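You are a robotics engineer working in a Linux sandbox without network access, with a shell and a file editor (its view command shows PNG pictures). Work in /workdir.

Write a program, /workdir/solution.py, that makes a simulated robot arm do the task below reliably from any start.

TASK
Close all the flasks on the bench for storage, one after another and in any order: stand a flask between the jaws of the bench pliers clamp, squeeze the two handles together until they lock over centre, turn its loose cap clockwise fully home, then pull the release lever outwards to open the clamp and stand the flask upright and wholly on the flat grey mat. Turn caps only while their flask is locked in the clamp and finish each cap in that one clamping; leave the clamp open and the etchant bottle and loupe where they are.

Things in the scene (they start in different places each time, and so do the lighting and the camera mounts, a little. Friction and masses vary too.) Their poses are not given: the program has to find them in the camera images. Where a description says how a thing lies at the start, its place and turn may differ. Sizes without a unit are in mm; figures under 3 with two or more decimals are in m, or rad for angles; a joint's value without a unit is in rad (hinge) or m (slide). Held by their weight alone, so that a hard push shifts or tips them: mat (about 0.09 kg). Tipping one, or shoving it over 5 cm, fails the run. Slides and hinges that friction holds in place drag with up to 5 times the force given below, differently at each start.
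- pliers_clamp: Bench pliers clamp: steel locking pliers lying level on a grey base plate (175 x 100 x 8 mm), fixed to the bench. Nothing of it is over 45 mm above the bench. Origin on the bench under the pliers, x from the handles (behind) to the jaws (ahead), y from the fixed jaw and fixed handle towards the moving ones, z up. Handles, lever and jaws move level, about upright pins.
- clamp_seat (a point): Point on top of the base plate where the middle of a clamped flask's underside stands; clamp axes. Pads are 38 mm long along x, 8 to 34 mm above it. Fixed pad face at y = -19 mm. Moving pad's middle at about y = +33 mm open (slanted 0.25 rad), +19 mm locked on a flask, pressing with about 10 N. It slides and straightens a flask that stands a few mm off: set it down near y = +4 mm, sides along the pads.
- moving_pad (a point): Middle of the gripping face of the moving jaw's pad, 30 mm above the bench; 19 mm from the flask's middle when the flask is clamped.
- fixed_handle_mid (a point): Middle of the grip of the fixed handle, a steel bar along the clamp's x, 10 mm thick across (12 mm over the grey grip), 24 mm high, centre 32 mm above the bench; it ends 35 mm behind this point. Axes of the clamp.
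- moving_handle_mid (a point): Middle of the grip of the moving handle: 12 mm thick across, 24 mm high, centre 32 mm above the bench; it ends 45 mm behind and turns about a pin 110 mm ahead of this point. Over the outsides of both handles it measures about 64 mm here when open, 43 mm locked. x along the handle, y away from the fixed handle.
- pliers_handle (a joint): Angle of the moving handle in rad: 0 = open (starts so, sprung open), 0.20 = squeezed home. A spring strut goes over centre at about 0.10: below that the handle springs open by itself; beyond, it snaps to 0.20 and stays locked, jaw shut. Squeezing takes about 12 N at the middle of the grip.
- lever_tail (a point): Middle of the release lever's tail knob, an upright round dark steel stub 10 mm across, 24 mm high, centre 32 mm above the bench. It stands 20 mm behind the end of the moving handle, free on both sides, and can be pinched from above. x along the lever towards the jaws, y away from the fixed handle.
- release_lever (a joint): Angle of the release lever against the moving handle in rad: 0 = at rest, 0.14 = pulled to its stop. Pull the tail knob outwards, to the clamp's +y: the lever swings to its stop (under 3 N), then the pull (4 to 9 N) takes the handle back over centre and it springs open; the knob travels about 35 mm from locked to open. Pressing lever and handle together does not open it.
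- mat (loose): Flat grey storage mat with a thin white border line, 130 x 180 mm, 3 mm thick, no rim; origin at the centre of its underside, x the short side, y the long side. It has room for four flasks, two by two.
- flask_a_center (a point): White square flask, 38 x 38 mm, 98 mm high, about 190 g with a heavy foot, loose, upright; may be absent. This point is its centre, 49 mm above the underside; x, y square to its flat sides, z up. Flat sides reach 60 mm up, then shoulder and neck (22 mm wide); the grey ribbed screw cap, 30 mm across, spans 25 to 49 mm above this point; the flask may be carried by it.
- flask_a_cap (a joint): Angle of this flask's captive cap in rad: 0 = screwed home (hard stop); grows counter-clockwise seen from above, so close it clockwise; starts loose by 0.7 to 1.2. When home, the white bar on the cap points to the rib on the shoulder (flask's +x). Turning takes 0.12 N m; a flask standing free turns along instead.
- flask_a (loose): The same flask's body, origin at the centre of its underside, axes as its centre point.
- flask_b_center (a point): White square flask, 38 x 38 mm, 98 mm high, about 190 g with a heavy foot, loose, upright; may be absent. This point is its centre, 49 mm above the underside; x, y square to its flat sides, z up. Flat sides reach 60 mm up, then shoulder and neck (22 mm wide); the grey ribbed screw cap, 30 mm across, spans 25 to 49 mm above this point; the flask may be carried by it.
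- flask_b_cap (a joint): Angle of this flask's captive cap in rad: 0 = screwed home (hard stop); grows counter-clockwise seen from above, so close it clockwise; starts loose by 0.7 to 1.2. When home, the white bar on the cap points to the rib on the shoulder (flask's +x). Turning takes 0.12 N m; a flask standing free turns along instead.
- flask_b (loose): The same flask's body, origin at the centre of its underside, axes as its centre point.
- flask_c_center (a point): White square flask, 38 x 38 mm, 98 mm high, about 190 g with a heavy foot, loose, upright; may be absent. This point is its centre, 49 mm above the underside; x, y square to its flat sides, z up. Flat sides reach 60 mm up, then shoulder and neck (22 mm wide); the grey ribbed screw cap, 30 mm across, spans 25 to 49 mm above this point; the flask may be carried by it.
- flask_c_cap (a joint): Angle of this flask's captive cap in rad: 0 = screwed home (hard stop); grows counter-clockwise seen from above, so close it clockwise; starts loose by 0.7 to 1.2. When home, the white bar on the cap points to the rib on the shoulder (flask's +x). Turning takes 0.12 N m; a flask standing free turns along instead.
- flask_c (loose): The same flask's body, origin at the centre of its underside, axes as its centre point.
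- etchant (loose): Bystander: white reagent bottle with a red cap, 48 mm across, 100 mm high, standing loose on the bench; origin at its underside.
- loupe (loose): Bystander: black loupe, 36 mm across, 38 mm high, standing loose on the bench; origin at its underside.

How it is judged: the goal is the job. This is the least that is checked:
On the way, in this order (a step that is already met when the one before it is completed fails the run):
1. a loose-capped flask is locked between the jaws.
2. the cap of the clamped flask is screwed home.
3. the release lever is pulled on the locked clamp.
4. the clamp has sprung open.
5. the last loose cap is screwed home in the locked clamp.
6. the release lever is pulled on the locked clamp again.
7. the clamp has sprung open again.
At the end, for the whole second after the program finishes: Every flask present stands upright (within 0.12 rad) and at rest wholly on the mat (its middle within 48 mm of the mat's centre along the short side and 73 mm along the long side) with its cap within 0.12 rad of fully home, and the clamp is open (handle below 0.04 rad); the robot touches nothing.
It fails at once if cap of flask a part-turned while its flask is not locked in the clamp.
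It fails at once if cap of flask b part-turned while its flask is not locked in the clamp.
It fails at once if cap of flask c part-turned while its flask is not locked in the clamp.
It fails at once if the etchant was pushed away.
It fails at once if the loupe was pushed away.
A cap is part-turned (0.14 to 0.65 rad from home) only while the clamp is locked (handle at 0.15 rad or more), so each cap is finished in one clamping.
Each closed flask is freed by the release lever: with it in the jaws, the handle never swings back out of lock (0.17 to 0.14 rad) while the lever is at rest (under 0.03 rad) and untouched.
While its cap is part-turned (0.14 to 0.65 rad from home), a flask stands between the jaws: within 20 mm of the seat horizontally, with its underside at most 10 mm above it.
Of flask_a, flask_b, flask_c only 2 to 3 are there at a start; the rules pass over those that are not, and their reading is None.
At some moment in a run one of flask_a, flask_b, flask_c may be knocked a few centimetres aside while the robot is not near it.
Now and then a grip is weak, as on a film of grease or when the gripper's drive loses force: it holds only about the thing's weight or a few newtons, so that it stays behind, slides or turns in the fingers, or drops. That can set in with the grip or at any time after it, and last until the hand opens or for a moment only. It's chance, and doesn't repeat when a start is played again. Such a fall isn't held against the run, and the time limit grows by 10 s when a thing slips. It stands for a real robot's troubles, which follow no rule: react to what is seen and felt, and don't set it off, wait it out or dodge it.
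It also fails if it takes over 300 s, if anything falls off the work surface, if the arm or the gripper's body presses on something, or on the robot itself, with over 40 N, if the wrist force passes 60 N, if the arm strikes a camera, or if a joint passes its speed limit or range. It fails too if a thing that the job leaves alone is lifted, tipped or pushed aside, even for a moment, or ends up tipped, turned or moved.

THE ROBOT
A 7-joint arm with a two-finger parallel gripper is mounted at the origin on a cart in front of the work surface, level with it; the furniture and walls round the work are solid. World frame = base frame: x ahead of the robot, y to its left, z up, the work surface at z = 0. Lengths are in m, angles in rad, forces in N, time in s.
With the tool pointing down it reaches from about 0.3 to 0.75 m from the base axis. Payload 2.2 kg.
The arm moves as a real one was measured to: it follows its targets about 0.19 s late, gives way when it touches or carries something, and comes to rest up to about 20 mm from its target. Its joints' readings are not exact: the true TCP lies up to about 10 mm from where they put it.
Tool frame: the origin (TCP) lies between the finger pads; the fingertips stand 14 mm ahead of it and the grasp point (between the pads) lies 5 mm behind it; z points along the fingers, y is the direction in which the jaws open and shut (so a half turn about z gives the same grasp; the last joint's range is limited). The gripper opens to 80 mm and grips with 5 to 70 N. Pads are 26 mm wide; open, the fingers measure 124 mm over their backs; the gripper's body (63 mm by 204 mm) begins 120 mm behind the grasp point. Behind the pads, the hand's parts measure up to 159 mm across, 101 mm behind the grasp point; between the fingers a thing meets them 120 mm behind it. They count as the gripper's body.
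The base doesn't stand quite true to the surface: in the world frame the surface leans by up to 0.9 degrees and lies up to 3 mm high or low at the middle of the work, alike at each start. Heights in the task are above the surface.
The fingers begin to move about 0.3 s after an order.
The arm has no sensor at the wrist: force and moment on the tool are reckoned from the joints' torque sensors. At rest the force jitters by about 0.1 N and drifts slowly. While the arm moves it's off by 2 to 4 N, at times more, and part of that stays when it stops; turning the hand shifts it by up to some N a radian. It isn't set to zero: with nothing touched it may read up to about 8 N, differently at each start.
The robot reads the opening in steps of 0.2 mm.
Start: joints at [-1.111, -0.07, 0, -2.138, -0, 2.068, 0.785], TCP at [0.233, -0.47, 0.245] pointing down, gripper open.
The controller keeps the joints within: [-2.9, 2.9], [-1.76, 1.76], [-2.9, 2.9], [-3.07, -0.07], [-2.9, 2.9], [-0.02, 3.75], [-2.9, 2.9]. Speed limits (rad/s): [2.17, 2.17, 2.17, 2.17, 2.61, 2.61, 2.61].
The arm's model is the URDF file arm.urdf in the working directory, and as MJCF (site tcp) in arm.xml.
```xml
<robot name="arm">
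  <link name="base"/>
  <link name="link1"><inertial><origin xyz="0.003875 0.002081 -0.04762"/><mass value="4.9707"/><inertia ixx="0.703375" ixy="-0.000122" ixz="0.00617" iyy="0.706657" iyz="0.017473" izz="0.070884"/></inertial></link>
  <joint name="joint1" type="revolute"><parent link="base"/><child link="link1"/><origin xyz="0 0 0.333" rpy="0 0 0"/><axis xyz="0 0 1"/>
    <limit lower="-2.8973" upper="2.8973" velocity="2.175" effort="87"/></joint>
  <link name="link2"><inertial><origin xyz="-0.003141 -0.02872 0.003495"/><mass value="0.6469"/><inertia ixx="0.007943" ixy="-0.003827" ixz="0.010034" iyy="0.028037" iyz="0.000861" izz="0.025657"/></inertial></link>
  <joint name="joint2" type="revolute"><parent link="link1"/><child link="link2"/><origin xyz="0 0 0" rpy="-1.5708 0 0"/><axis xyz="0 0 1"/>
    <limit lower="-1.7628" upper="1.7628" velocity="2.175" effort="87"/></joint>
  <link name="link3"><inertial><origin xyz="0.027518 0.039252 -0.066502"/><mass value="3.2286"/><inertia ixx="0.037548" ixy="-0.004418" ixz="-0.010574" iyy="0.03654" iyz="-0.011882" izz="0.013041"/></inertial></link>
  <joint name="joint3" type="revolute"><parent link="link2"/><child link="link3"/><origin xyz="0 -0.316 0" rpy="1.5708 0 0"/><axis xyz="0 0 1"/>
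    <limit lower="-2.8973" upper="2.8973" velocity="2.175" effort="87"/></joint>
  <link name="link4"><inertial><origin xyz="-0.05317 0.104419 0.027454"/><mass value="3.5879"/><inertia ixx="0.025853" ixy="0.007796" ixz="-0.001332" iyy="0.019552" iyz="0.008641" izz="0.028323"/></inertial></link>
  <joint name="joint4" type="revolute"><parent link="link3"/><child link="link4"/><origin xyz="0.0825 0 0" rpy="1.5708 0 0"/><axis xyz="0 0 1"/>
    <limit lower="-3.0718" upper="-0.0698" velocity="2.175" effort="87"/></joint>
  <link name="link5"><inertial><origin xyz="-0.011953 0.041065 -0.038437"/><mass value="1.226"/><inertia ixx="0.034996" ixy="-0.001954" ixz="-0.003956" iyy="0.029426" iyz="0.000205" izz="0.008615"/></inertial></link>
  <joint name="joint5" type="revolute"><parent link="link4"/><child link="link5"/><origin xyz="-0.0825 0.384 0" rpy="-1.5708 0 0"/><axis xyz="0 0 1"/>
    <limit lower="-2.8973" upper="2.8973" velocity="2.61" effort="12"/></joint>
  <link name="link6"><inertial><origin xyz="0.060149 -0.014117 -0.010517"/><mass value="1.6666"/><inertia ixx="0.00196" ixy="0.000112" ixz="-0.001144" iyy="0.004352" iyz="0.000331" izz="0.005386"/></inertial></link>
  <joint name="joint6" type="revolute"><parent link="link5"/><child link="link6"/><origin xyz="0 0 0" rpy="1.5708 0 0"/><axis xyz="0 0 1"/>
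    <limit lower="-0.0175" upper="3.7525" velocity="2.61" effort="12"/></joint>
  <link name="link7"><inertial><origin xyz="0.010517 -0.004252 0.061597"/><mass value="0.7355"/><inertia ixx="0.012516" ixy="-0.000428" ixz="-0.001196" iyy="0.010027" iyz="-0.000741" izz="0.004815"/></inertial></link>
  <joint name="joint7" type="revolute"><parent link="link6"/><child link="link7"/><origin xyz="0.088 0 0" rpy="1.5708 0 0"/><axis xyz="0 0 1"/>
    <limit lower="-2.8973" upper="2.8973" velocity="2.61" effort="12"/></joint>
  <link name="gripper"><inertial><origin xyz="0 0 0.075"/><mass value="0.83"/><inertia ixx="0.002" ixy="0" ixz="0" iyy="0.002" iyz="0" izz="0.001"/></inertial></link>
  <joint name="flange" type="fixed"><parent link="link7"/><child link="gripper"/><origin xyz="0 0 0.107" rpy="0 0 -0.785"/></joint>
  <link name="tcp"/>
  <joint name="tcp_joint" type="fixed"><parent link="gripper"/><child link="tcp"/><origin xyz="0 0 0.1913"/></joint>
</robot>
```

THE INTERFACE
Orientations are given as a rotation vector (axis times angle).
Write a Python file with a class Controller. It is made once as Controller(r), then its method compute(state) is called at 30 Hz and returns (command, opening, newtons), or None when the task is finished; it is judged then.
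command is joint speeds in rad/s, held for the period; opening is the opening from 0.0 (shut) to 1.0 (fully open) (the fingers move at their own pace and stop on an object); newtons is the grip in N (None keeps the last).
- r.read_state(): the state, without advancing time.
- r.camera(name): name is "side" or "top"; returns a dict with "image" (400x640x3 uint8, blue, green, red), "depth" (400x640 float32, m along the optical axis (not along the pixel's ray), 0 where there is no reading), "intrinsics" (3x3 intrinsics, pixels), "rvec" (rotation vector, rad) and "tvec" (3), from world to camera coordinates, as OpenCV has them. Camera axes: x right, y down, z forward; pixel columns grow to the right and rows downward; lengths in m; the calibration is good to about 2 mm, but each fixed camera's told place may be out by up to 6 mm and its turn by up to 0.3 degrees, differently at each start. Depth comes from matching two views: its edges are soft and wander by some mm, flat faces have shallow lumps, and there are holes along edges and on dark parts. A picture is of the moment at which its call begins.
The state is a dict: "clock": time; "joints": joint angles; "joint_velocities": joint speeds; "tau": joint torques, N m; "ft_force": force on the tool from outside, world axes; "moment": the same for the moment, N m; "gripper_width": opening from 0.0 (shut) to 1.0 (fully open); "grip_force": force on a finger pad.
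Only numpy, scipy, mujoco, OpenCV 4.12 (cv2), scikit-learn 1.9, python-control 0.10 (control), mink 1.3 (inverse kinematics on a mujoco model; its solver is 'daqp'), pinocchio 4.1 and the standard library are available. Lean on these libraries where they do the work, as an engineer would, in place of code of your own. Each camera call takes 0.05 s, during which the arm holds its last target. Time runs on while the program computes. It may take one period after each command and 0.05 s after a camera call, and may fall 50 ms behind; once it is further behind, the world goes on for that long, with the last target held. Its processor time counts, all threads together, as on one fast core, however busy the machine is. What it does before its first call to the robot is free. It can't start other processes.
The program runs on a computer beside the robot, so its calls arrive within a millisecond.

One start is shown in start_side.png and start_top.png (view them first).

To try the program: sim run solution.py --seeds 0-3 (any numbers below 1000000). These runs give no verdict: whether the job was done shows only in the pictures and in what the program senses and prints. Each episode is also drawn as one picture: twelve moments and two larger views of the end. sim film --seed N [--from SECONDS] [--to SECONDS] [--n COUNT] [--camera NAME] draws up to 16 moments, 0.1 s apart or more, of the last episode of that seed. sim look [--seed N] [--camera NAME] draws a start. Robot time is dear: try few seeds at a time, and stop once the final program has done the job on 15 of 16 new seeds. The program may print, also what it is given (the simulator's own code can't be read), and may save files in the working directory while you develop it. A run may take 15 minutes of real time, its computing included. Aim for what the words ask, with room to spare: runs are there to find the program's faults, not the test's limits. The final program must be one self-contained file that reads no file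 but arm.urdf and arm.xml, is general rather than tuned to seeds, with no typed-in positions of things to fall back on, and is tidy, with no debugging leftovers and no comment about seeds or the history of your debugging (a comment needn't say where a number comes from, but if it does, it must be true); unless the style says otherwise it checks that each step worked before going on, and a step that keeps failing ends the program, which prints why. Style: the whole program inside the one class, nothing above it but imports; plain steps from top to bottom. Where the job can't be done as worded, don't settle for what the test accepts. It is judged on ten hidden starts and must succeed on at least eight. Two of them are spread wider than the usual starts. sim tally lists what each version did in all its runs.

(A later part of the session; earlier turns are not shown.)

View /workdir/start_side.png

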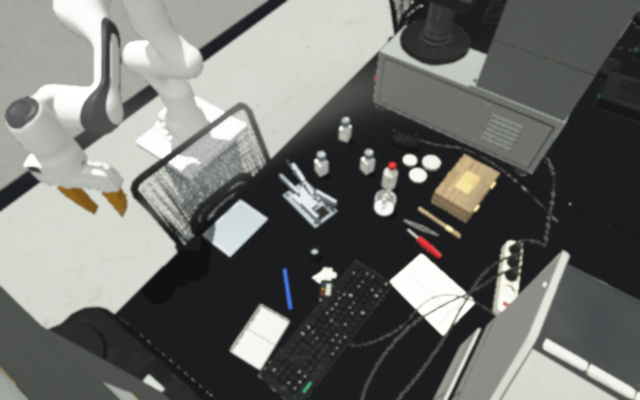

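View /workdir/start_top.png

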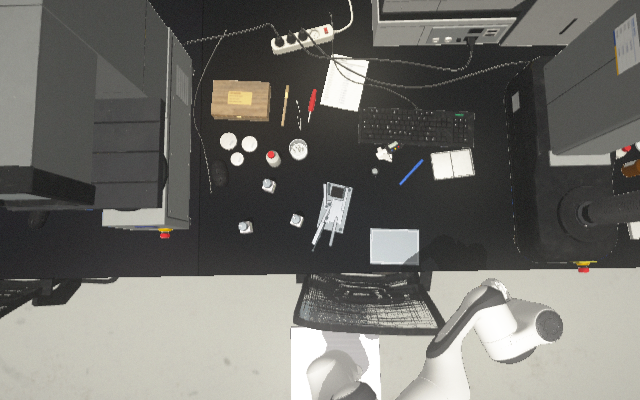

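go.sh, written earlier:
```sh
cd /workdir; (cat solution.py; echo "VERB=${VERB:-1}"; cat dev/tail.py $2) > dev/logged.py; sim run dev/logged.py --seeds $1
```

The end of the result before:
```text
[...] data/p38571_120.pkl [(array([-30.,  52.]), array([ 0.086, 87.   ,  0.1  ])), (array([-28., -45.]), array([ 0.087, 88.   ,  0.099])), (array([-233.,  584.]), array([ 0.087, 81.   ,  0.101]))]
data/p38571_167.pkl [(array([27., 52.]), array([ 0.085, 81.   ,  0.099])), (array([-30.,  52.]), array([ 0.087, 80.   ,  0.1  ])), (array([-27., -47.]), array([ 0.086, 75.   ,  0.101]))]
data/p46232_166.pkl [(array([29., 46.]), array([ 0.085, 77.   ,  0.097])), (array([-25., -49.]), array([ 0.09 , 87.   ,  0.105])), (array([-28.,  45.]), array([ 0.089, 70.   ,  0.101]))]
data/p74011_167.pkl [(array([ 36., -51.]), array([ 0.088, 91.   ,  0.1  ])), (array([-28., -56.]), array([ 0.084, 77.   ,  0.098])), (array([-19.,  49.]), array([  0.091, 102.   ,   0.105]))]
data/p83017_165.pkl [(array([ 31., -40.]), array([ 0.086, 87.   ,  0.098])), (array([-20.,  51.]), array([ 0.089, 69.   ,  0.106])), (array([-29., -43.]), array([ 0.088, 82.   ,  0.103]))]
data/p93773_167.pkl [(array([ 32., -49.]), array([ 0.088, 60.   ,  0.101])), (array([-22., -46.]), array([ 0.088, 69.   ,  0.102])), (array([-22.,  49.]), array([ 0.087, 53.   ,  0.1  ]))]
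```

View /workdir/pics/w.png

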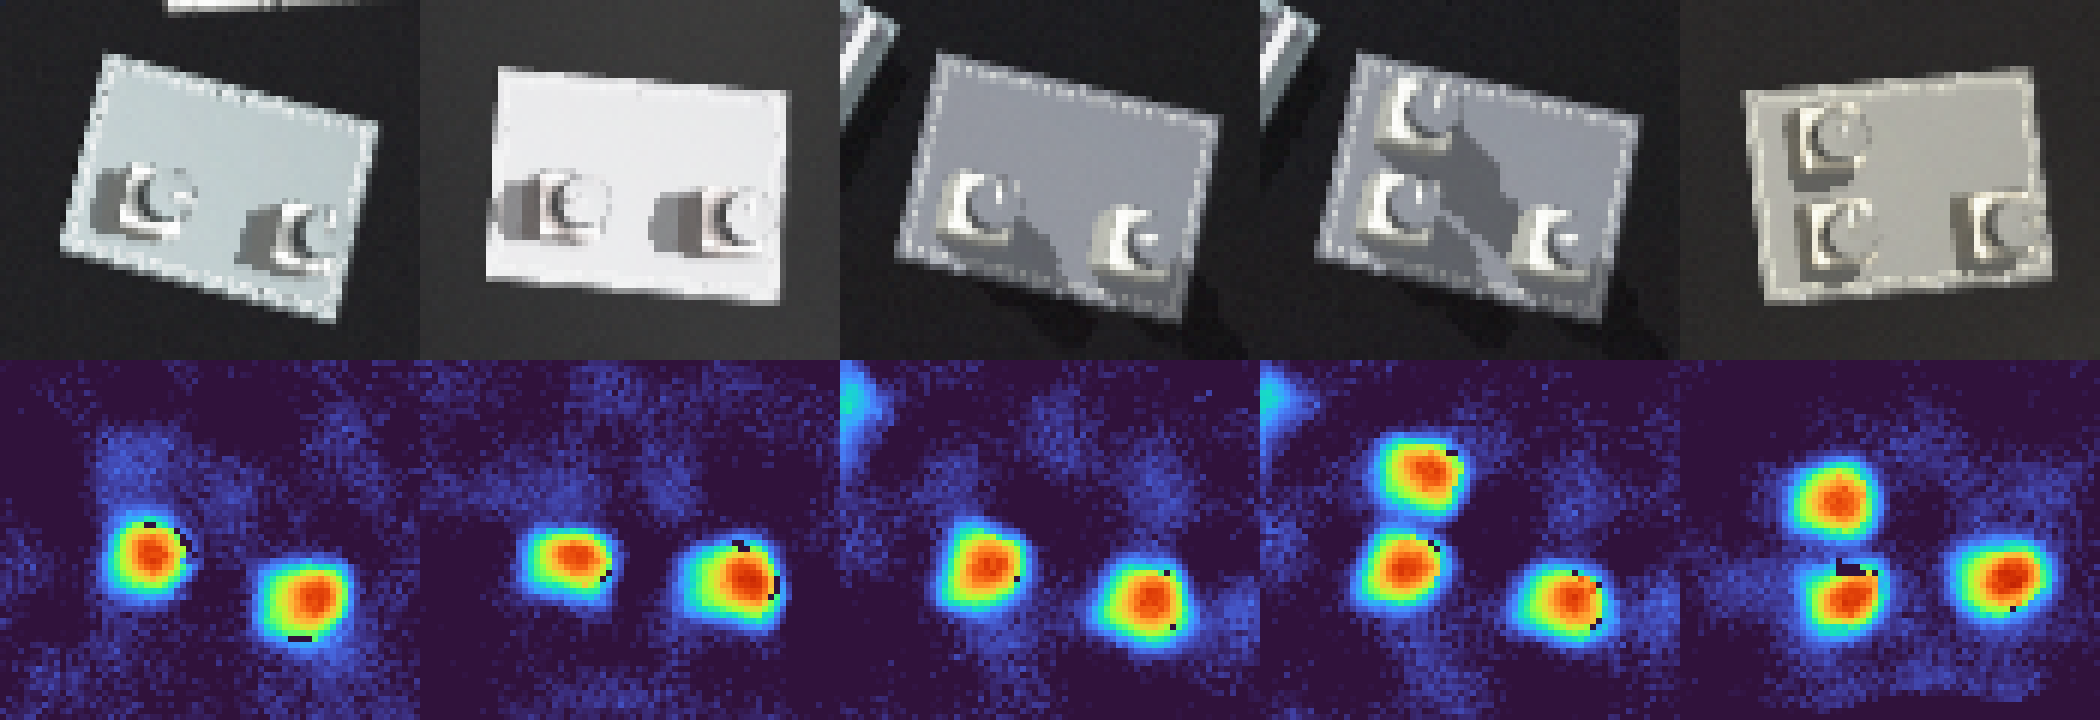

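```bash
cd /workdir; cp solution.py dev/v1.py; PYTHONPATH=dev python3 - <<'E'
from ed import Ed
e=Ed()
e.rep("(0.31, -0.45, 0.18, -0.4)","(0.28, -0.47, 0.2, -0.2)")
e.rep("np.linspace(-0.048, 0.048, 5)","np.linspace(-0.046, 0.046, 5)")
e.rep('''            if not flask.closed:
                if not (yield from self.carry''','''            if flask.lying:
                yield from self.stand_up(flask)
                continue
            if not flask.closed:
                if not (yield from self.carry''')
e.rep("SimpleNamespace(pose=pose, closed=False) for pose in self.find_flasks(top)]","SimpleNamespace(pose=pose, closed=False, lying=False, glimpse=None)\n                       for pose in self.find_flasks(top)]")
e.rep('''        self.map_bench(top)
        self.say(f"found''','''        self.map_bench(top)
        self.scenery = np.maximum(np.nan_to_num(top.points[..., 2], nan=0.03), 0)  # heights without the flasks
        for flask in self.flasks:
            self.scenery[tuple(self.window(top, self.flask_shape(), flask.pose, 3).T[::-1])] = 0
        self.say(f"found''')
e.fn('survey','''
    def survey(self):
        """See that the clamp is open and where the mat and the flasks are now."""
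        top = yield from self.stand_back_and_look()
        if not self.clamp_is_open(top):
            yield from self.open_clamp()
            top = yield from self.stand_back_and_look()
        self.mat = self.fit(top, self.mat_shape(), self.mat).x
        for _ in range(self.TRIES):
            standing = self.find_flasks(top)
            seen = standing + (self.find_lying(top) if len(standing) < len(self.flasks) else [])
            if len(seen) >= len(self.flasks):
                break
            yield from self.wait(0.5)
            top = self.look("top")
        else:
            raise self.GiveUp("a flask is nowhere to be seen")
        self.map_bench(top)
        side = self.look("side", 2)
        moved = cdist([flask.pose[:2] for flask in self.flasks], [pose[:2] for pose in seen])
        for i, j in zip(*linear_sum_assignment(np.sqrt(moved))):
            flask = self.flasks[i]
            lying = j >= len(standing)
            # On the mat, where the flask was put is more exact than where it is seen.
            if lying or flask.lying or moved[i, j] > 0.013 or not self.on_mat(flask.pose, 0.034):
                flask.pose, flask.lying = seen[j], lying
            flask.glimpse = self.glimpse(side, flask)
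''')
e.rep("if not (flask.closed and self.on_mat(flask.pose, 0.026))]","if flask.lying or not flask.closed or not self.on_mat(flask.pose, 0.028)]")
e.rep('''        if (yield from self.reach_down(self.ground(flask.pose) + self.BODY_GRIP)):
''','''        if flask.glimpse is not None and self.glimpse(self.look("side", 2), flask) < flask.glimpse - 0.012:
            self.say("the flask has moved since it was last seen")
            return False
        flask.glimpse = None
        if (yield from self.reach_down(self.ground(flask.pose) + self.BODY_GRIP)):
''')
e.rep('''    def lock_clamp(''','''    def stand_up(self, flask):
        """Pinch a toppled flask lightly by its cap and swing it up about the edge of its heavy foot."""
        self.say("standing a toppled flask up")
        along = self.turn(flask.pose[2])[:, 0]
        foot, ground = flask.pose[:2] - 0.04 * along, self.ground(flask.pose)
        yaw = self.wrap(flask.pose[2] - 0.4, np.pi) + 0.4

        def hand_at(angle):
            out, up = self.turn(angle) @ (0.094, 0.019)
            return (*(foot + out * along), ground + up - 0.01, yaw)

        self.gap = 0.05
        yield from self.travel((*hand_at(0)[:2], 0.06, yaw), within=0.002)
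        yield from self.reach_down(hand_at(0)[2])
        yield from self.grip(5)
        if abs(self.width() - 0.03) < 0.006:
            for angle in np.linspace(0, np.pi / 2, 100):
                self.goal = np.array(hand_at(angle))
                yield from self.tick()
        flask.pose = self.hand()[[0, 1, 3]]
        yield from self.set_fingers(0.05)

    def lock_clamp(''')
e.rep('''    def silhouette(''','''    def lying_shape(self):
        """A flask on its side, cap towards +x, with the origin 40 mm from its foot."""
        return [part[:, ::-1] + (-0.04, 0, 0.019) for part in self.flask_shape()]

    def silhouette(''')
e.rep('''            middle = points[points[:, 2] > np.median(points[:, 2]), :2].mean(0)
''','''            ray = np.average(points, 0, points[:, 2] - 0.06) - top.eye
            middle = (top.eye + ray * (0.07 - top.eye[2]) / ray[2])[:2]  # soft depth blends cap and shoulder
''')
e.rep('''    def find_fingers(''','''    def find_lying(self, top):
        """Poses of toppled flasks: the low, bright mounds that were not there at the start."""
        height = np.nan_to_num(top.points[..., 2])
        risen = ndimage.median_filter(height - self.scenery, 3)
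        blobs, count = ndimage.label(top.near & ~top.dark & (risen > 0.015))
        poses = []
        for blob in (blobs == label for label in range(1, count + 1)):
            if blob.sum() > 90 and height[blob].max() < 0.082:
                view = SimpleNamespace(**{**vars(top), "bright": top.bright * ndimage.binary_dilation(blob)})
                middle = top.points[blob & (height > 0)][:, :2].mean(0)
                fits = [self.fit(view, self.lying_shape(), np.array([*middle, yaw]), 16) for yaw in np.arange(0.1, 6.3, 0.8)]
                poses.append(min(fits, key=lambda fit: fit.cost).x)
        return poses

    def glimpse(self, side, flask):
        """The height of what the side camera sees where the flask's middle should be; it falls if the flask goes."""
        column, row = np.round(self.pixels(side, np.array([*flask.pose[:2], 0.04]))).astype(int)
        heights = side.points[row - 3:row + 4, column - 2:column + 3, 2]
        return np.nanmean(heights) if np.isfinite(heights).any() else np.nan

    def find_fingers(''')
e.rep("def fit(self, view, shape, guess):","def fit(self, view, shape, guess, margin=5):");e.rep("self.window(view, shape, guess, 5)","self.window(view, shape, guess, margin)")
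e.rep("or points[:, 2].max() > 0.135:","or not 0.082 < points[:, 2].max() < 0.155:")
e.save()
E
cat > dev/topple.py <<'E'
    def calibrate_hand(s):
        yield from super().calibrate_hand()
        for k in range(3):
            yield from s.survey()
            f=s.next_flask()
            if not f.lying:
                others=np.array([o.pose[:2] for o in s.flasks if o is not f]+s.bottles+[s.clamp[:2],s.on_clamp(s.KNOB_PULLED,0)[:2]])
                A=np.arange(0,6.28,.3);D=np.c_[np.cos(A),np.sin(A)]
                sc=[min(cdist([f.pose[:2]+d*.06,f.pose[:2]+d*.12,f.pose[:2]-d*.03],others).min(),(f.pose[0]+d[0]*.12)-.3,.48-f.pose[1]-d[1]*.12,.8-np.linalg.norm(f.pose[:2]+d*.12)) for d in D];i=np.argmax(sc);d=D[i];yaw=s.wrap(A[i]-.4,np.pi)+.4
                s.gap=0;yield from s.travel((*(f.pose[:2]-d*.04),.083,yaw),within=.003)
                yield from s.move((*(f.pose[:2]+d*.0),.08,yaw));yield from s.move((*(f.pose[:2]+d*.07),.055,yaw),speed=.08)
            for _ in range(3):
                yield from s.survey();print('lying',f.lying,f.pose.round(3))
                if not f.lying:break
                yield from s.stand_up(f)
        raise s.GiveUp('test')
E
rm data/[rp]*.pkl; bash dev/go.sh 12-13 dev/topple.py
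```

```text
seed 12: ran (96.3 s, 1.32 s of it while the program computed)
  peaks (forces smoothed over 0.04 s; joint_speed as a share of its limit): {'wrist_N': 14.53, 'joint_speed': 0.6}
  printed:
       0.0 s  found the clamp, the mat and 2 flasks
    log 23341
    cal [ 0.537  0.233  0.06  -1.002] [ 4.  -8.5] 0.3
    cal [ 0.629 -0.136  0.06  -0.819] [  1.7 -12. ] 2.4
    cal [ 0.409 -0.012  0.06  -0.735] [ 3.4 -9.3] 2.1
      24.3 s     survey moved [0. 0.] [55.  7.] mat [ 0.  0. -0.] on mat 
      33.5 s     survey moved [-0.  0.] [64.  1.] mat [ 0.  0. -0.] on mat 
    lying True [0.543 0.177 6.269]
      33.5 s  standing a toppled flask up
      42.7 s     letgo at [-139.4  186.4] z 84.8 w 28.5 F 5.0 [ 2.7  2.  -2.4]
      46.9 s     survey moved [-0.  0.] [-55.   1.] mat [-0. -0.  0.] on mat 
    lying False [0.433 0.178 0.001]
      46.9 s     survey moved [ 0. -0.] [0. 0.] mat [0. 0. 0.] on mat 
      56.3 s     survey moved [ 0. -0.] [63. -1.] mat [ 0. -0.  0.] on mat 
    lying True [0.496 0.177 6.245]
      56.3 s  standing a toppled flask up
      65.5 s     letgo at [-186.7  182.5] z 84.7 w 28.5 F 5.0 [ 3.   1.2 -2.2]
      69.7 s     survey moved [0. 0.] [-55.   2.] mat [-0.  0. -0.] on mat 
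    lying False [ 0.386  0.181 -0.051]
      69.7 s     survey moved [-0. -0.] [-0.  0.] mat [-0. -0.  0.] on mat 
      80.3 s     survey moved [-59. -29.] [0. 0.] mat [ 0.  0. -0.] on mat 
    lying True [0.587 0.264 3.643]
      80.3 s  standing a toppled flask up
      89.8 s     letgo at [ -7.6 315.4] z 84.6 w 28.5 F 5.0 [ 1.7  1.3 -2.2]
      94.7 s     survey moved [31. 21.] [-0. -0.] mat [-0. -0.  0.] on mat 
    lying False [0.665 0.31  0.514]
    Stopped: test
seed 13: ran (96.32 s, 1.41 s of it while the program computed)
  peaks (forces smoothed over 0.04 s; joint_speed as a share of its limit): {'wrist_N': 13.9, 'joint_speed': 0.6}
  printed:
       0.0 s  found the clamp, the mat and 2 flasks
    log 78273
    cal [ 0.561  0.261  0.06  -1.031] [-0.9 -4.8] 0.2
    cal [ 0.633 -0.16   0.06  -0.794] [-4.  -8.3] 2.6
    cal [ 0.417 -0.02   0.06  -0.731] [-2.8 -5.4] 2.1
      24.8 s     survey moved [-0. -0.] [-0.  0.] mat [ 0. -0.  0.] on mat 
      34.3 s     survey moved [  8. -78.] [ 0. -0.] mat [ 0.  0. -0.] on mat 
    lying True [0.632 0.12  4.756]
      34.3 s  standing a toppled flask up
      43.2 s     letgo at [-27.  219.8] z 84.7 w 28.5 F 5.0 [2.3 3.9 0.2]
      47.7 s     survey moved [-3. 33.] [-0.  0.] mat [-0. -0. -0.] on mat 
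    lying False [0.626 0.207 0.049]
      47.7 s     survey moved [-0. -0.] [0. 0.] mat [ 0. -0. -0.] on mat 
      57.8 s     survey moved [  8. -14.] [-0. -0.] mat [0. 0. 0.] on mat 
    lying True [0.634 0.193 4.587]
      57.8 s  standing a toppled flask up
      67.0 s     letgo at [-29.5 293.3] z 84.7 w 28.5 F 5.0 [3.1 2.  0.1]
      71.8 s     survey moved [ 2. 32.] [-0.  0.] mat [-0. -0.  0.] on mat 
    lying False [ 0.643  0.279 -0.095]
      71.8 s     survey moved [-0.  0.] [ 0. -0.] mat [-0. -0. -0.] on mat 
      81.3 s     survey moved [ 0. -0.] [ 59. -25.] mat [0. 0. 0.] on mat 
    lying True [0.581 0.149 5.875]
      81.3 s  standing a toppled flask up
      90.4 s     letgo at [-122.5  196.8] z 84.8 w 28.7 F 5.0 [ 0.5  4.  -0.1]
      94.7 s     survey moved [-0.  0.] [-49.  22.] mat [-0. -0. -0.] on mat 
    lying False [ 0.482  0.193 -0.412]
    Stopped: test
seed 12 drawn, picture: /workdir/pics/film_33_12.png
seed 13 drawn, picture: /workdir/pics/film_33_13.png
2 run
```

```bash
cd /workdir; cat > dev/drop.py <<'E'
    n=0;left=0;fired=-1;phase=None;capn=0
    def carry(s,f,place):
        s.n+=1;s.place=place;s.src=f.pose.copy();s.phase='carry'
        if s.n==2 and s.k%2:f.pose=f.pose+(0,0,.5)
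        r=yield from super().carry(f,place);s.phase=None;return r
    def turn_to_stop(s,m):
        s.capn+=1;s.phase='cap';s.t0=s.state['clock'];r=yield from super().turn_to_stop(m);s.phase=None;return r
    def tick(s,firm=True):
        for v,o,n in super().tick(firm):
            if s.phase=='carry' and s.gap==0 and s.fired!=s.n and s.state['grip_force']>20:
                d=np.linalg.norm(s.goal[:2]-s.place[:2]);e=np.linalg.norm(s.goal[:2]-s.src[:2])
                plan=[{1:(True,30),2:(d<.17,30),4:(d<.10,30)},{1:(e>.02,4),2:(d<.12,30),4:(s.goal[2]>.10,30)},{1:(d<.06,30),3:(e>.03,5),4:(d<.001,30)}][s.k%3].get(s.n)
                if plan and plan[0]:s.fired=s.n;s.left=plan[1];s.say(f'INJECT {s.k%3} {s.n} {plan[1]}')
            if s.left>0:
                s.left-=1;o=.0395/.08
                if s.left==18:s.say(f'  at {((s.hand()[:2]-s.clamp[:2])@s.turn(s.clamp[2])*1e3).round()}');s.left=0
            if s.phase=='cap' and s.capn==1 and s.state['clock']>s.t0+1:n=5
            yield v,o,n
E
VERB=0 bash dev/go.sh 12-15 dev/drop.py | grep -v ' cal '
```

```text
seed 12: ran (188.66 s, 0.57 s of it while the program computed)
  peaks (forces smoothed over 0.04 s; joint_speed as a share of its limit): {'wrist_N': 14.56, 'joint_speed': 0.64}
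  printed:
       0.0 s  found the clamp, the mat and 2 flasks
    log 23341
      24.4 s     survey moved [0. 0.] [55.  7.] mat [ 0.  0. -0.] on mat 
      31.6 s  INJECT 1 1 4
      32.1 s  the flask slipped on the way
      36.8 s     survey moved [ 0. -0.] [-21.  20.] mat [ 0.  0. -0.] on mat 
      49.0 s  INJECT 1 2 30
      49.4 s    at [12. 42.]
      49.5 s  the flask slipped on the way
      56.3 s     survey moved [-0.  0.] [-39.  13.] mat [-0. -0.  0.] on mat 
      82.0 s  clamp locked
      91.6 s  the cap's stop was not felt where it should be; gripping it again
     100.4 s  cap home after 2.64 rad
     107.5 s  clamp open
     112.9 s  INJECT 1 4 30
     113.3 s    at [57. -2.]
     113.4 s  the flask slipped on the way
     118.4 s     survey moved [-0. -0.] [-49.  16.] mat [ 0. -0. -0.] on mat [-48. 397.]
     138.4 s     survey moved [ 0. -0.] [0. 0.] mat [-0.  0. -0.] on mat [-29. -46.]
     157.2 s  clamp locked
     166.2 s  cap home after 1.37 rad
     173.2 s  clamp open
     187.1 s     survey moved [0. 0.] [0. 0.] mat [0. 0. 0.] on mat [-28.  46.] [-29. -46.]
     187.1 s  all flasks are closed and on the mat, and the clamp is open
seed 13: ran (192.07 s, 0.52 s of it while the program computed)
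  peaks (forces smoothed over 0.04 s; joint_speed as a share of its limit): {'wrist_N': 22.14, 'joint_speed': 0.64}
  printed:
       0.0 s  found the clamp, the mat and 2 flasks
    log 78273
      24.7 s     survey moved [0. 0.] [-0.  0.] mat [ 0. -0.  0.] on mat 
      30.6 s  INJECT 0 1 30
      30.9 s    at [-37. 242.]
      31.1 s  the flask slipped as it was lifted
      36.7 s     survey moved [-2.  2.] [0. 0.] mat [0. 0. 0.] on mat 
      49.5 s  INJECT 0 2 30
      49.9 s    at [18. 99.]
      50.1 s  the flask slipped on the way
      60.0 s  clamp locked
      69.7 s  the cap's stop was not felt where it should be; gripping it again
      78.1 s  cap home after 2.56 rad
      85.2 s  clamp open
      99.3 s     survey moved [0. 0.] [-0.  0.] mat [-0. -0. -0.] on mat [-28. -46.]
     107.3 s  INJECT 0 4 30
     107.7 s    at [26. 36.]
     107.8 s  the flask slipped on the way
     113.1 s     survey moved [0. 0.] [ -5. -31.] mat [-0. -0.  0.] on mat [-28. -46.]
     117.2 s  no hold on the flask (fingers 63 mm apart)
     120.9 s     survey moved [0. 0.] [ 6. -1.] mat [ 0. -0. -0.] on mat [-28. -46.]
     125.1 s  no hold on the flask (fingers 63 mm apart)
     128.9 s     survey moved [0. 0.] [2. 0.] mat [-0.  0.  0.] on mat [-28. -46.]
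     133.1 s  no hold on the flask (fingers 63 mm apart)
     136.8 s     survey moved [0. 0.] [ 2. 11.] mat [ 0. -0.  0.] on mat [-28. -46.]
     141.1 s  no hold on the flask (fingers 63 mm apart)
     144.9 s     survey moved [0. 0.] [ 8. 24.] mat [ 0. -0.  0.] on mat [-28. -46.]
     160.6 s  clamp locked
     169.7 s  cap home after 1.42 rad
     176.8 s  clamp open
     190.5 s     survey moved [0. 0.] [0. 0.] mat [ 0. -0. -0.] on mat [-28. -46.] [-28.  46.]
     190.5 s  all flasks are closed and on the mat, and the clamp is open
seed 14: ran (224.95 s, 1.03 s of it while the program computed)
  peaks (forces smoothed over 0.04 s; joint_speed as a share of its limit): {'wrist_N': 13.72, 'joint_speed': 0.68}
  printed:
       0.0 s  found the clamp, the mat and 3 flasks
    log 74011
      24.3 s     survey moved [ 0. -0.] [0. 0.] [ 0. -0.] mat [ 1. -0. 10.] on mat 
      31.9 s  INJECT 1 1 4
      32.4 s  the flask slipped on the way
      37.3 s     survey moved [-63.  54.] [ 0. -0.] [-0.  0.] mat [ 0. -0.  0.] on mat 
      37.3 s  standing a toppled flask up
      50.7 s     survey moved [ 35. -19.] [ 0. -0.] [-0. -0.] mat [-0.  0. -0.] on mat 
      54.5 s  the flask has moved since it was last seen
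      57.9 s     survey moved [-22.  22.] [-0. -0.] [ 0. -0.] mat [-0. -0. -0.] on mat 
      75.1 s  clamp locked
      84.8 s  the cap's stop was not felt where it should be; gripping it again
      93.6 s  cap home after 2.67 rad
     100.7 s  clamp open
     106.1 s  INJECT 1 4 30
     106.5 s    at [57. -2.]
     106.6 s  the flask slipped on the way
     111.7 s     survey moved [1. 6.] [0. 0.] [-0.  0.] mat [0. 0. 0.] on mat [281. 376.]
     127.1 s     survey moved [0. 0.] [-0. -0.] [-0. -0.] mat [ 0. -0.  1.] on mat [-28. -46.]
     145.0 s  clamp locked
     153.3 s  cap home after 1.13 rad
     160.3 s  clamp open
     174.7 s     survey moved [0. 0.] [-0. -0.] [0. 0.] mat [0. 0. 0.] on mat [-28. -46.] [-28.  45.]
     194.1 s  clamp locked
     201.7 s  cap home after 0.90 rad
     208.7 s  clamp open
     223.3 s     survey moved [0. 0.] [0. 0.] [0. 0.] mat [-0. -0. -3.] on mat [-28. -46.] [ 30. -46.] [-28.  45.]
     223.3 s  all flasks are closed and on the mat, and the clamp is open
seed 15: ran (180.37 s, 0.42 s of it while the program computed)
  peaks (forces smoothed over 0.04 s; joint_speed as a share of its limit): {'wrist_N': 15.65, 'joint_speed': 0.64}
  printed:
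       0.0 s  found the clamp, the mat and 2 flasks
    log 3243
      24.8 s     survey moved [0. 0.] [-0.  0.] mat [-0.  0. -0.] on mat 
      30.6 s  INJECT 0 1 30
      30.9 s    at [-166.  160.]
      31.1 s  the flask slipped as it was lifted
      36.6 s     survey moved [0. 0.] [-1.  1.] mat [ 0.  0. -0.] on mat 
      49.3 s  INJECT 0 2 30
      49.7 s    at [-27.  63.]
      49.9 s  the flask slipped on the way
      59.9 s  clamp locked
      69.6 s  the cap's stop was not felt where it should be; gripping it again
      78.4 s  cap home after 2.68 rad
      85.5 s  clamp open
     100.2 s     survey moved [ 49. -28.] [0. 0.] mat [-0. -0.  0.] on mat [-28. -47.]
     109.2 s  INJECT 0 4 30
     109.6 s    at [41. 44.]
     109.7 s  the flask slipped on the way
     115.4 s     survey moved [ 11. -32.] [0. 0.] mat [0. 0. 0.] on mat [-28. -47.]
     119.9 s  no hold on the flask (fingers 63 mm apart)
     124.0 s     survey moved [-5.  3.] [0. 0.] mat [ 0. -0. -0.] on mat [-28. -47.]
     128.5 s  no hold on the flask (fingers 63 mm apart)
     132.6 s     survey moved [-3. 31.] [0. 0.] mat [-0.  0. -0.] on mat [-28. -47.]
     148.6 s  clamp locked
     157.4 s  cap home after 1.32 rad
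     164.5 s  clamp open
     178.8 s     survey moved [0. 0.] [0. 0.] mat [ 0. -0.  0.] on mat [-28.  46.] [-28. -47.]
     178.8 s  all flasks are closed and on the mat, and the clamp is open
seed 12 drawn, picture: /workdir/pics/film_37_12.png
seed 13 drawn, picture: /workdir/pics/film_37_13.png
seed 14 drawn, picture: /workdir/pics/film_37_14.png
seed 15 drawn, picture: /workdir/pics/film_37_15.png
4 run
```

```bash
cd /workdir; cat > dev/t.py <<'E'
from off import *
import glob
T=[]
for k in sys.argv[1:]:
    P,co,cl,mat=pickle.load(open(f'data/p{k}.pkl','rb'));c=Controller(R({n:[p[2] for p in P if p[1]==n]*6 for n in('top','side')}));c.corrections,c.clamp,c.mat=co,cl,mat;top=c.look('top');side=c.look('side')
    for p in c.find_flasks(top):
        b=np.linalg.norm(top.points[...,:2]-p[:2],axis=2)<.04;print(k,((p-cl)[:2]@c.turn(cl[2])*1e3).round(),np.sort(top.points[b][:,2])[-8:].mean().round(3))
    o=[]
    for v in(top,side):
        u=c.pixels(v,c.on_clamp(c.SEAT,.04)[:3]).astype(int);sl=np.s_[u[1]-28:u[1]+28,u[0]-28:u[0]+28];o.append(v.image[sl])
    T.append(np.vstack(o))
cv2.imwrite('pics/w.png',cv2.resize(np.hstack(T).astype('u1'),None,fx=4.5,fy=4.5,interpolation=cv2.INTER_CUBIC))
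E
python3 dev/t.py 78273_113 78273_120 78273_136 78273_144 3243_115 3243_124 3243_132 23341_56 || ls data/p*
```

View /workdir/pics/w.png

```text
78273_113 [ 60. -29.] 0.099
78273_113 [-102. -393.] 0.099
78273_120 [ 66. -28.] 0.096
78273_120 [-101. -393.] 0.101
78273_136 [ 67. -15.] 0.1
78273_136 [-101. -392.] 0.099
78273_144 [71.  8.] 0.101
78273_144 [-101. -394.] 0.1
3243_115 [ 71. -29.] 0.1
3243_115 [ -81. -479.] 0.099
3243_124 [ 66. -26.] 0.101
3243_124 [ -82. -479.] 0.1
3243_132 [62.  5.] 0.099
3243_132 [ -82. -479.] 0.1
23341_56 [  4. 320.] 0.094
23341_56 [20. 11.] 0.113
```

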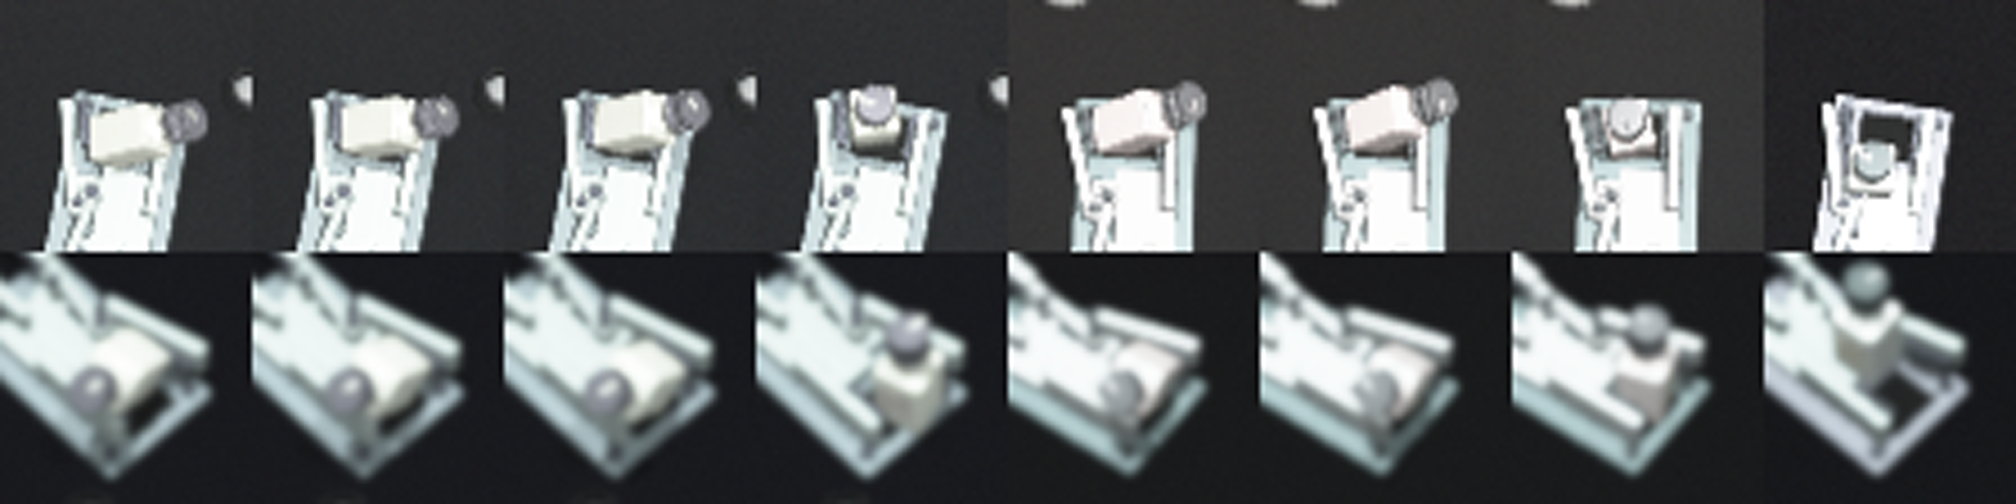

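```bash
cd /workdir; PYTHONPATH=dev python3 - <<'E'
from ed import Ed
e=Ed()
e.rep("from scipy.special import ndtr\n","from scipy.special import ndtr\nfrom sklearn.cluster import KMeans\n")
e.rep('''                yield from self.stand_up(flask)
                continue
''','''                yield from self.stand_up(flask)
                continue
            if self.leans_on_jaw(flask.pose):
                yield from self.tip_into_jaws(flask)
                continue
''')
e.rep('''    def lock_clamp(''','''    def tip_into_jaws(self, flask):
        """Push the cap of a flask that leans on a jaw back over the seat, with the inside of one finger."""
        self.say("righting a flask that leans on a jaw")
        x, y = self.in_clamp_axes(flask.pose)
        self.gap = 0.08
        yield from self.travel(self.on_clamp((x, y + 0.012 * np.sign(y)), self.CLEAR_Z), within=0.002)
        if (yield from self.reach_down(self.CAP_Z)):
            yield from self.move(self.on_clamp((x, self.SEAT_OPEN[1] - 0.023 * np.sign(y)), self.CAP_Z), speed=0.03, firm=False)
        flask.pose = self.on_clamp(self.SEAT_OPEN, 0)[[0, 1, 3]]

    def lock_clamp(''')
e.rep("x, y = (flask.pose[:2] - self.clamp[:2]) @ self.turn(self.clamp[2])","x, y = self.in_clamp_axes(flask.pose)")
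e.fn('in_jaws','''
    def in_clamp_axes(self, pose):
        return (pose[:2] - self.clamp[:2]) @ self.turn(self.clamp[2])

    def over_clamp(self, pose):
        return bool(np.all(np.abs(self.in_clamp_axes(pose)) < (0.095, 0.06)))

    def in_jaws(self, pose):
        return bool(np.all(np.abs(self.in_clamp_axes(pose) - self.SEAT_OPEN) < (0.028, 0.015)))

    def leans_on_jaw(self, pose):
        x, y = np.abs(self.in_clamp_axes(pose) - self.SEAT_OPEN)
        return x < 0.028 and 0.015 <= y < 0.055
''')
e.fn('ground','''
    def ground(self, pose):
        """Height of what a flask at this place stands on."""
        if self.over_clamp(pose):
            return self.PLATE_TOP if self.in_jaws(pose) else self.PLIERS_TOP
        return self.MAT_TOP if self.on_mat(pose, 0) else 0.0
''')
e.rep("    MAT_TOP = 0.003\n","    PLIERS_TOP = 0.024\n    MAT_TOP = 0.003\n")
e.rep("            elif self.in_jaws(middle):","            elif self.over_clamp(middle):")
e.rep("yaws = self.wrap(flask.pose[2] + np.array([0, np.pi / 2]) - 0.4, np.pi) + 0.4","yaws = [self.easy_yaw(flask.pose + (0, 0, turn)) for turn in (0, np.pi / 2)]")
e.rep("yaw = self.wrap(flask.pose[2] - 0.4, np.pi) + 0.4","yaw = self.easy_yaw(flask.pose)")
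e.fn('obstacles_for','''
    def easy_yaw(self, pose):
        """The pose's yaw or its half turn, whichever keeps the last joint far from its limits."""
        bearing = np.arctan2(pose[1], pose[0]) + 0.1
        return bearing + self.wrap(pose[2] - bearing, np.pi)
''')
e.rep('''        others = self.obstacles_for(flask)
        tall = others[others[:, 2] > 0.05, :2]
''','''        tall = self.tall[np.linalg.norm(self.tall - flask.pose[:2], axis=1) > 0.036]
''')
e.rep("cdist(spots, self.raised[self.raised[:, 2] > 0.06, :2])","cdist(spots, self.tall)")
e.rep("self.raised = top.points[top.near & (height > 0.025) & (height < 0.15)]","self.tall = top.points[top.near & (height > 0.055) & (height < 0.15)][:, :2]")
e.rep('"""Note what stands on the bench,','"""Note where tall things stand,')
e.rep("1.4 * np.sqrt(abs(way[3]))) / self.DT))","1.4 * np.sqrt(turn), turn / 0.8) / self.DT))")
e.rep("length = np.linalg.norm(way[:3])","length, turn = np.linalg.norm(way[:3]), abs(way[3])")
e.rep('''        if flask.glimpse is not None and self.glimpse(self.look("side", 2), flask) < flask.glimpse - 0.012:
            self.say("the flask has moved since it was last seen")
            return False
        flask.glimpse = None
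''','''        side = self.look("side", 2)
        if self.second_looks and any(self.glimpse(side, other) < other.glimpse - 0.012 for other in self.flasks):
            self.say("a flask has moved since it was last seen")
            self.second_looks -= 1
            return False
        flask.glimpse = np.nan
''')
e.rep("glimpse=None","glimpse=np.nan")
e.rep("        self.steps = self.job()","        self.second_looks = 3\n        self.steps = self.job()")
e.fn('find_flasks','''
    def tall_things(self, top):
        """Points and colours of each bright, narrow thing about 10 cm tall; two that touch are split."""
        height = top.points[..., 2]
        blobs, count = ndimage.label(top.near & ~top.dark & (height > 0.06), np.ones((3, 3)))
        for blob in (blobs == label for label in range(1, count + 1)):
            points, colours = top.points[blob], top.image[blob]
            if not 20 < len(points) < 400 or points[:, 2].max() > 0.16:
                continue
            parts = np.zeros(len(points))
            if cdist(points[:, :2], points[:, :2]).max() > 0.07:
                parts = KMeans(2, n_init=3, random_state=0).fit_predict(points[:, :2])
            for part in (parts == label for label in np.unique(parts)):
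                if points[part, 2].max() > 0.082:
                    yield points[part], colours[part]

    def find_flasks(self, top):
        """Poses of the standing flasks. A tall thing with a red cap is noted as a bottle to keep clear of."""
        poses, self.bottles = [], []
        for points, colours in self.tall_things(top):
            ray = np.average(points, 0, points[:, 2] - 0.06) - top.eye
            middle = (top.eye + ray * (0.07 - top.eye[2]) / ray[2])[:2]  # soft depth blends cap and shoulder
            if np.sum(colours[:, 2] - colours[:, 1] > 60) > 8:
                self.bottles.append(middle)
            elif self.over_clamp(middle):  # on a bright ground there is no outline to fit
                poses.append(np.array([*middle, self.clamp[2]]))
            elif self.on_mat(middle, -0.025):
                poses.append(np.array([*middle, self.mat[2]]))
            else:
                fits = [self.fit(top, self.flask_shape(), np.array([*middle, yaw])) for yaw in (-0.5, 0.02, 0.5)]
                poses.append(min(fits, key=lambda fit: fit.cost).x)
        return poses
''')
e.rep("self.BODY_GRIP + 0.015","self.BODY_GRIP + 0.009")
e.save()
E
python3 dev/off.py | awk '{print $1,$2,NF,$(NF-1),$NF}' | tr '\n' ';'
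for s in $(seq 19 48); do sim look --seed $s --camera top >/dev/null; done; python3 -c "
import cv2,numpy as np
I=[cv2.resize(cv2.imread(f'pics/look_{i}.png')[115:290,185:480],None,fx=1.4,fy=1.4) for i in range(19,49)]
for i,m in enumerate(I):cv2.putText(m,str(19+i),(5,20),0,.7,(0,255,255),2)
cv2.imwrite('pics/v.png',np.vstack([np.hstack(I[k:k+5]) for k in range(0,30,5)]))"
```

View /workdir/pics/v.png

```text
Traceback (most recent call last):
  File "/workdir/dev/off.py", line 16, in <module>
    print(s,round(t,1),c.clamp.round(3),c.mat.round(3),df(c.clamp_shape(),c.clamp),df(c.mat_shape(),c.mat),*[df(c.flask_shape(),f.pose) for f in c.flasks],len(c.bottles),c.clamp_is_open(side))
                                                       ~~^^^^^^^^^^^^^^^^^^^^^^^^^
  File "/workdir/dev/off.py", line 15, in <lambda>
    df=lambda sh,p:((c.fit(side,side.bright,sh,p).x-p)*1e3).round(1)
                     ~~~~~^^^^^^^^^^^^^^^^^^^^^^^
  File "/workdir/solution.py", line 558, in fit
    pixels = self.window(view, shape, guess, margin)
  File "/workdir/solution.py", line 551, in window
    corners = self.pixels(view, np.c_[corners[:, :2] @ self.turn(pose[2]).T + pose[:2], corners[:, 2]])
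                                      ~~~~~~~~~~~~~~~~~~~~~~~~~~~~~~~~~~~~~~^~~~~~~~~~
ValueError: operands could not be broadcast together with shapes (3,8,400,2) (2,8,3) 
[ WARN:0@0.249] global loadsave.cpp:275 findDecoder imread_('pics/look_39.png'): can't open/read file: check file path/integrity
Traceback (most recent call last):
  File "<string>", line 3, in <module>
    I=[cv2.resize(cv2.imread(f'pics/look_{i}.png')[115:290,185:480],None,fx=1.4,fy=1.4) for i in range(19,49)]
                  ~~~~~~~~~~~~~~~~~~~~~~~~~~~~~~~~^^^^^^^^^^^^^^^^^
TypeError: 'NoneType' object is not subscriptable
```

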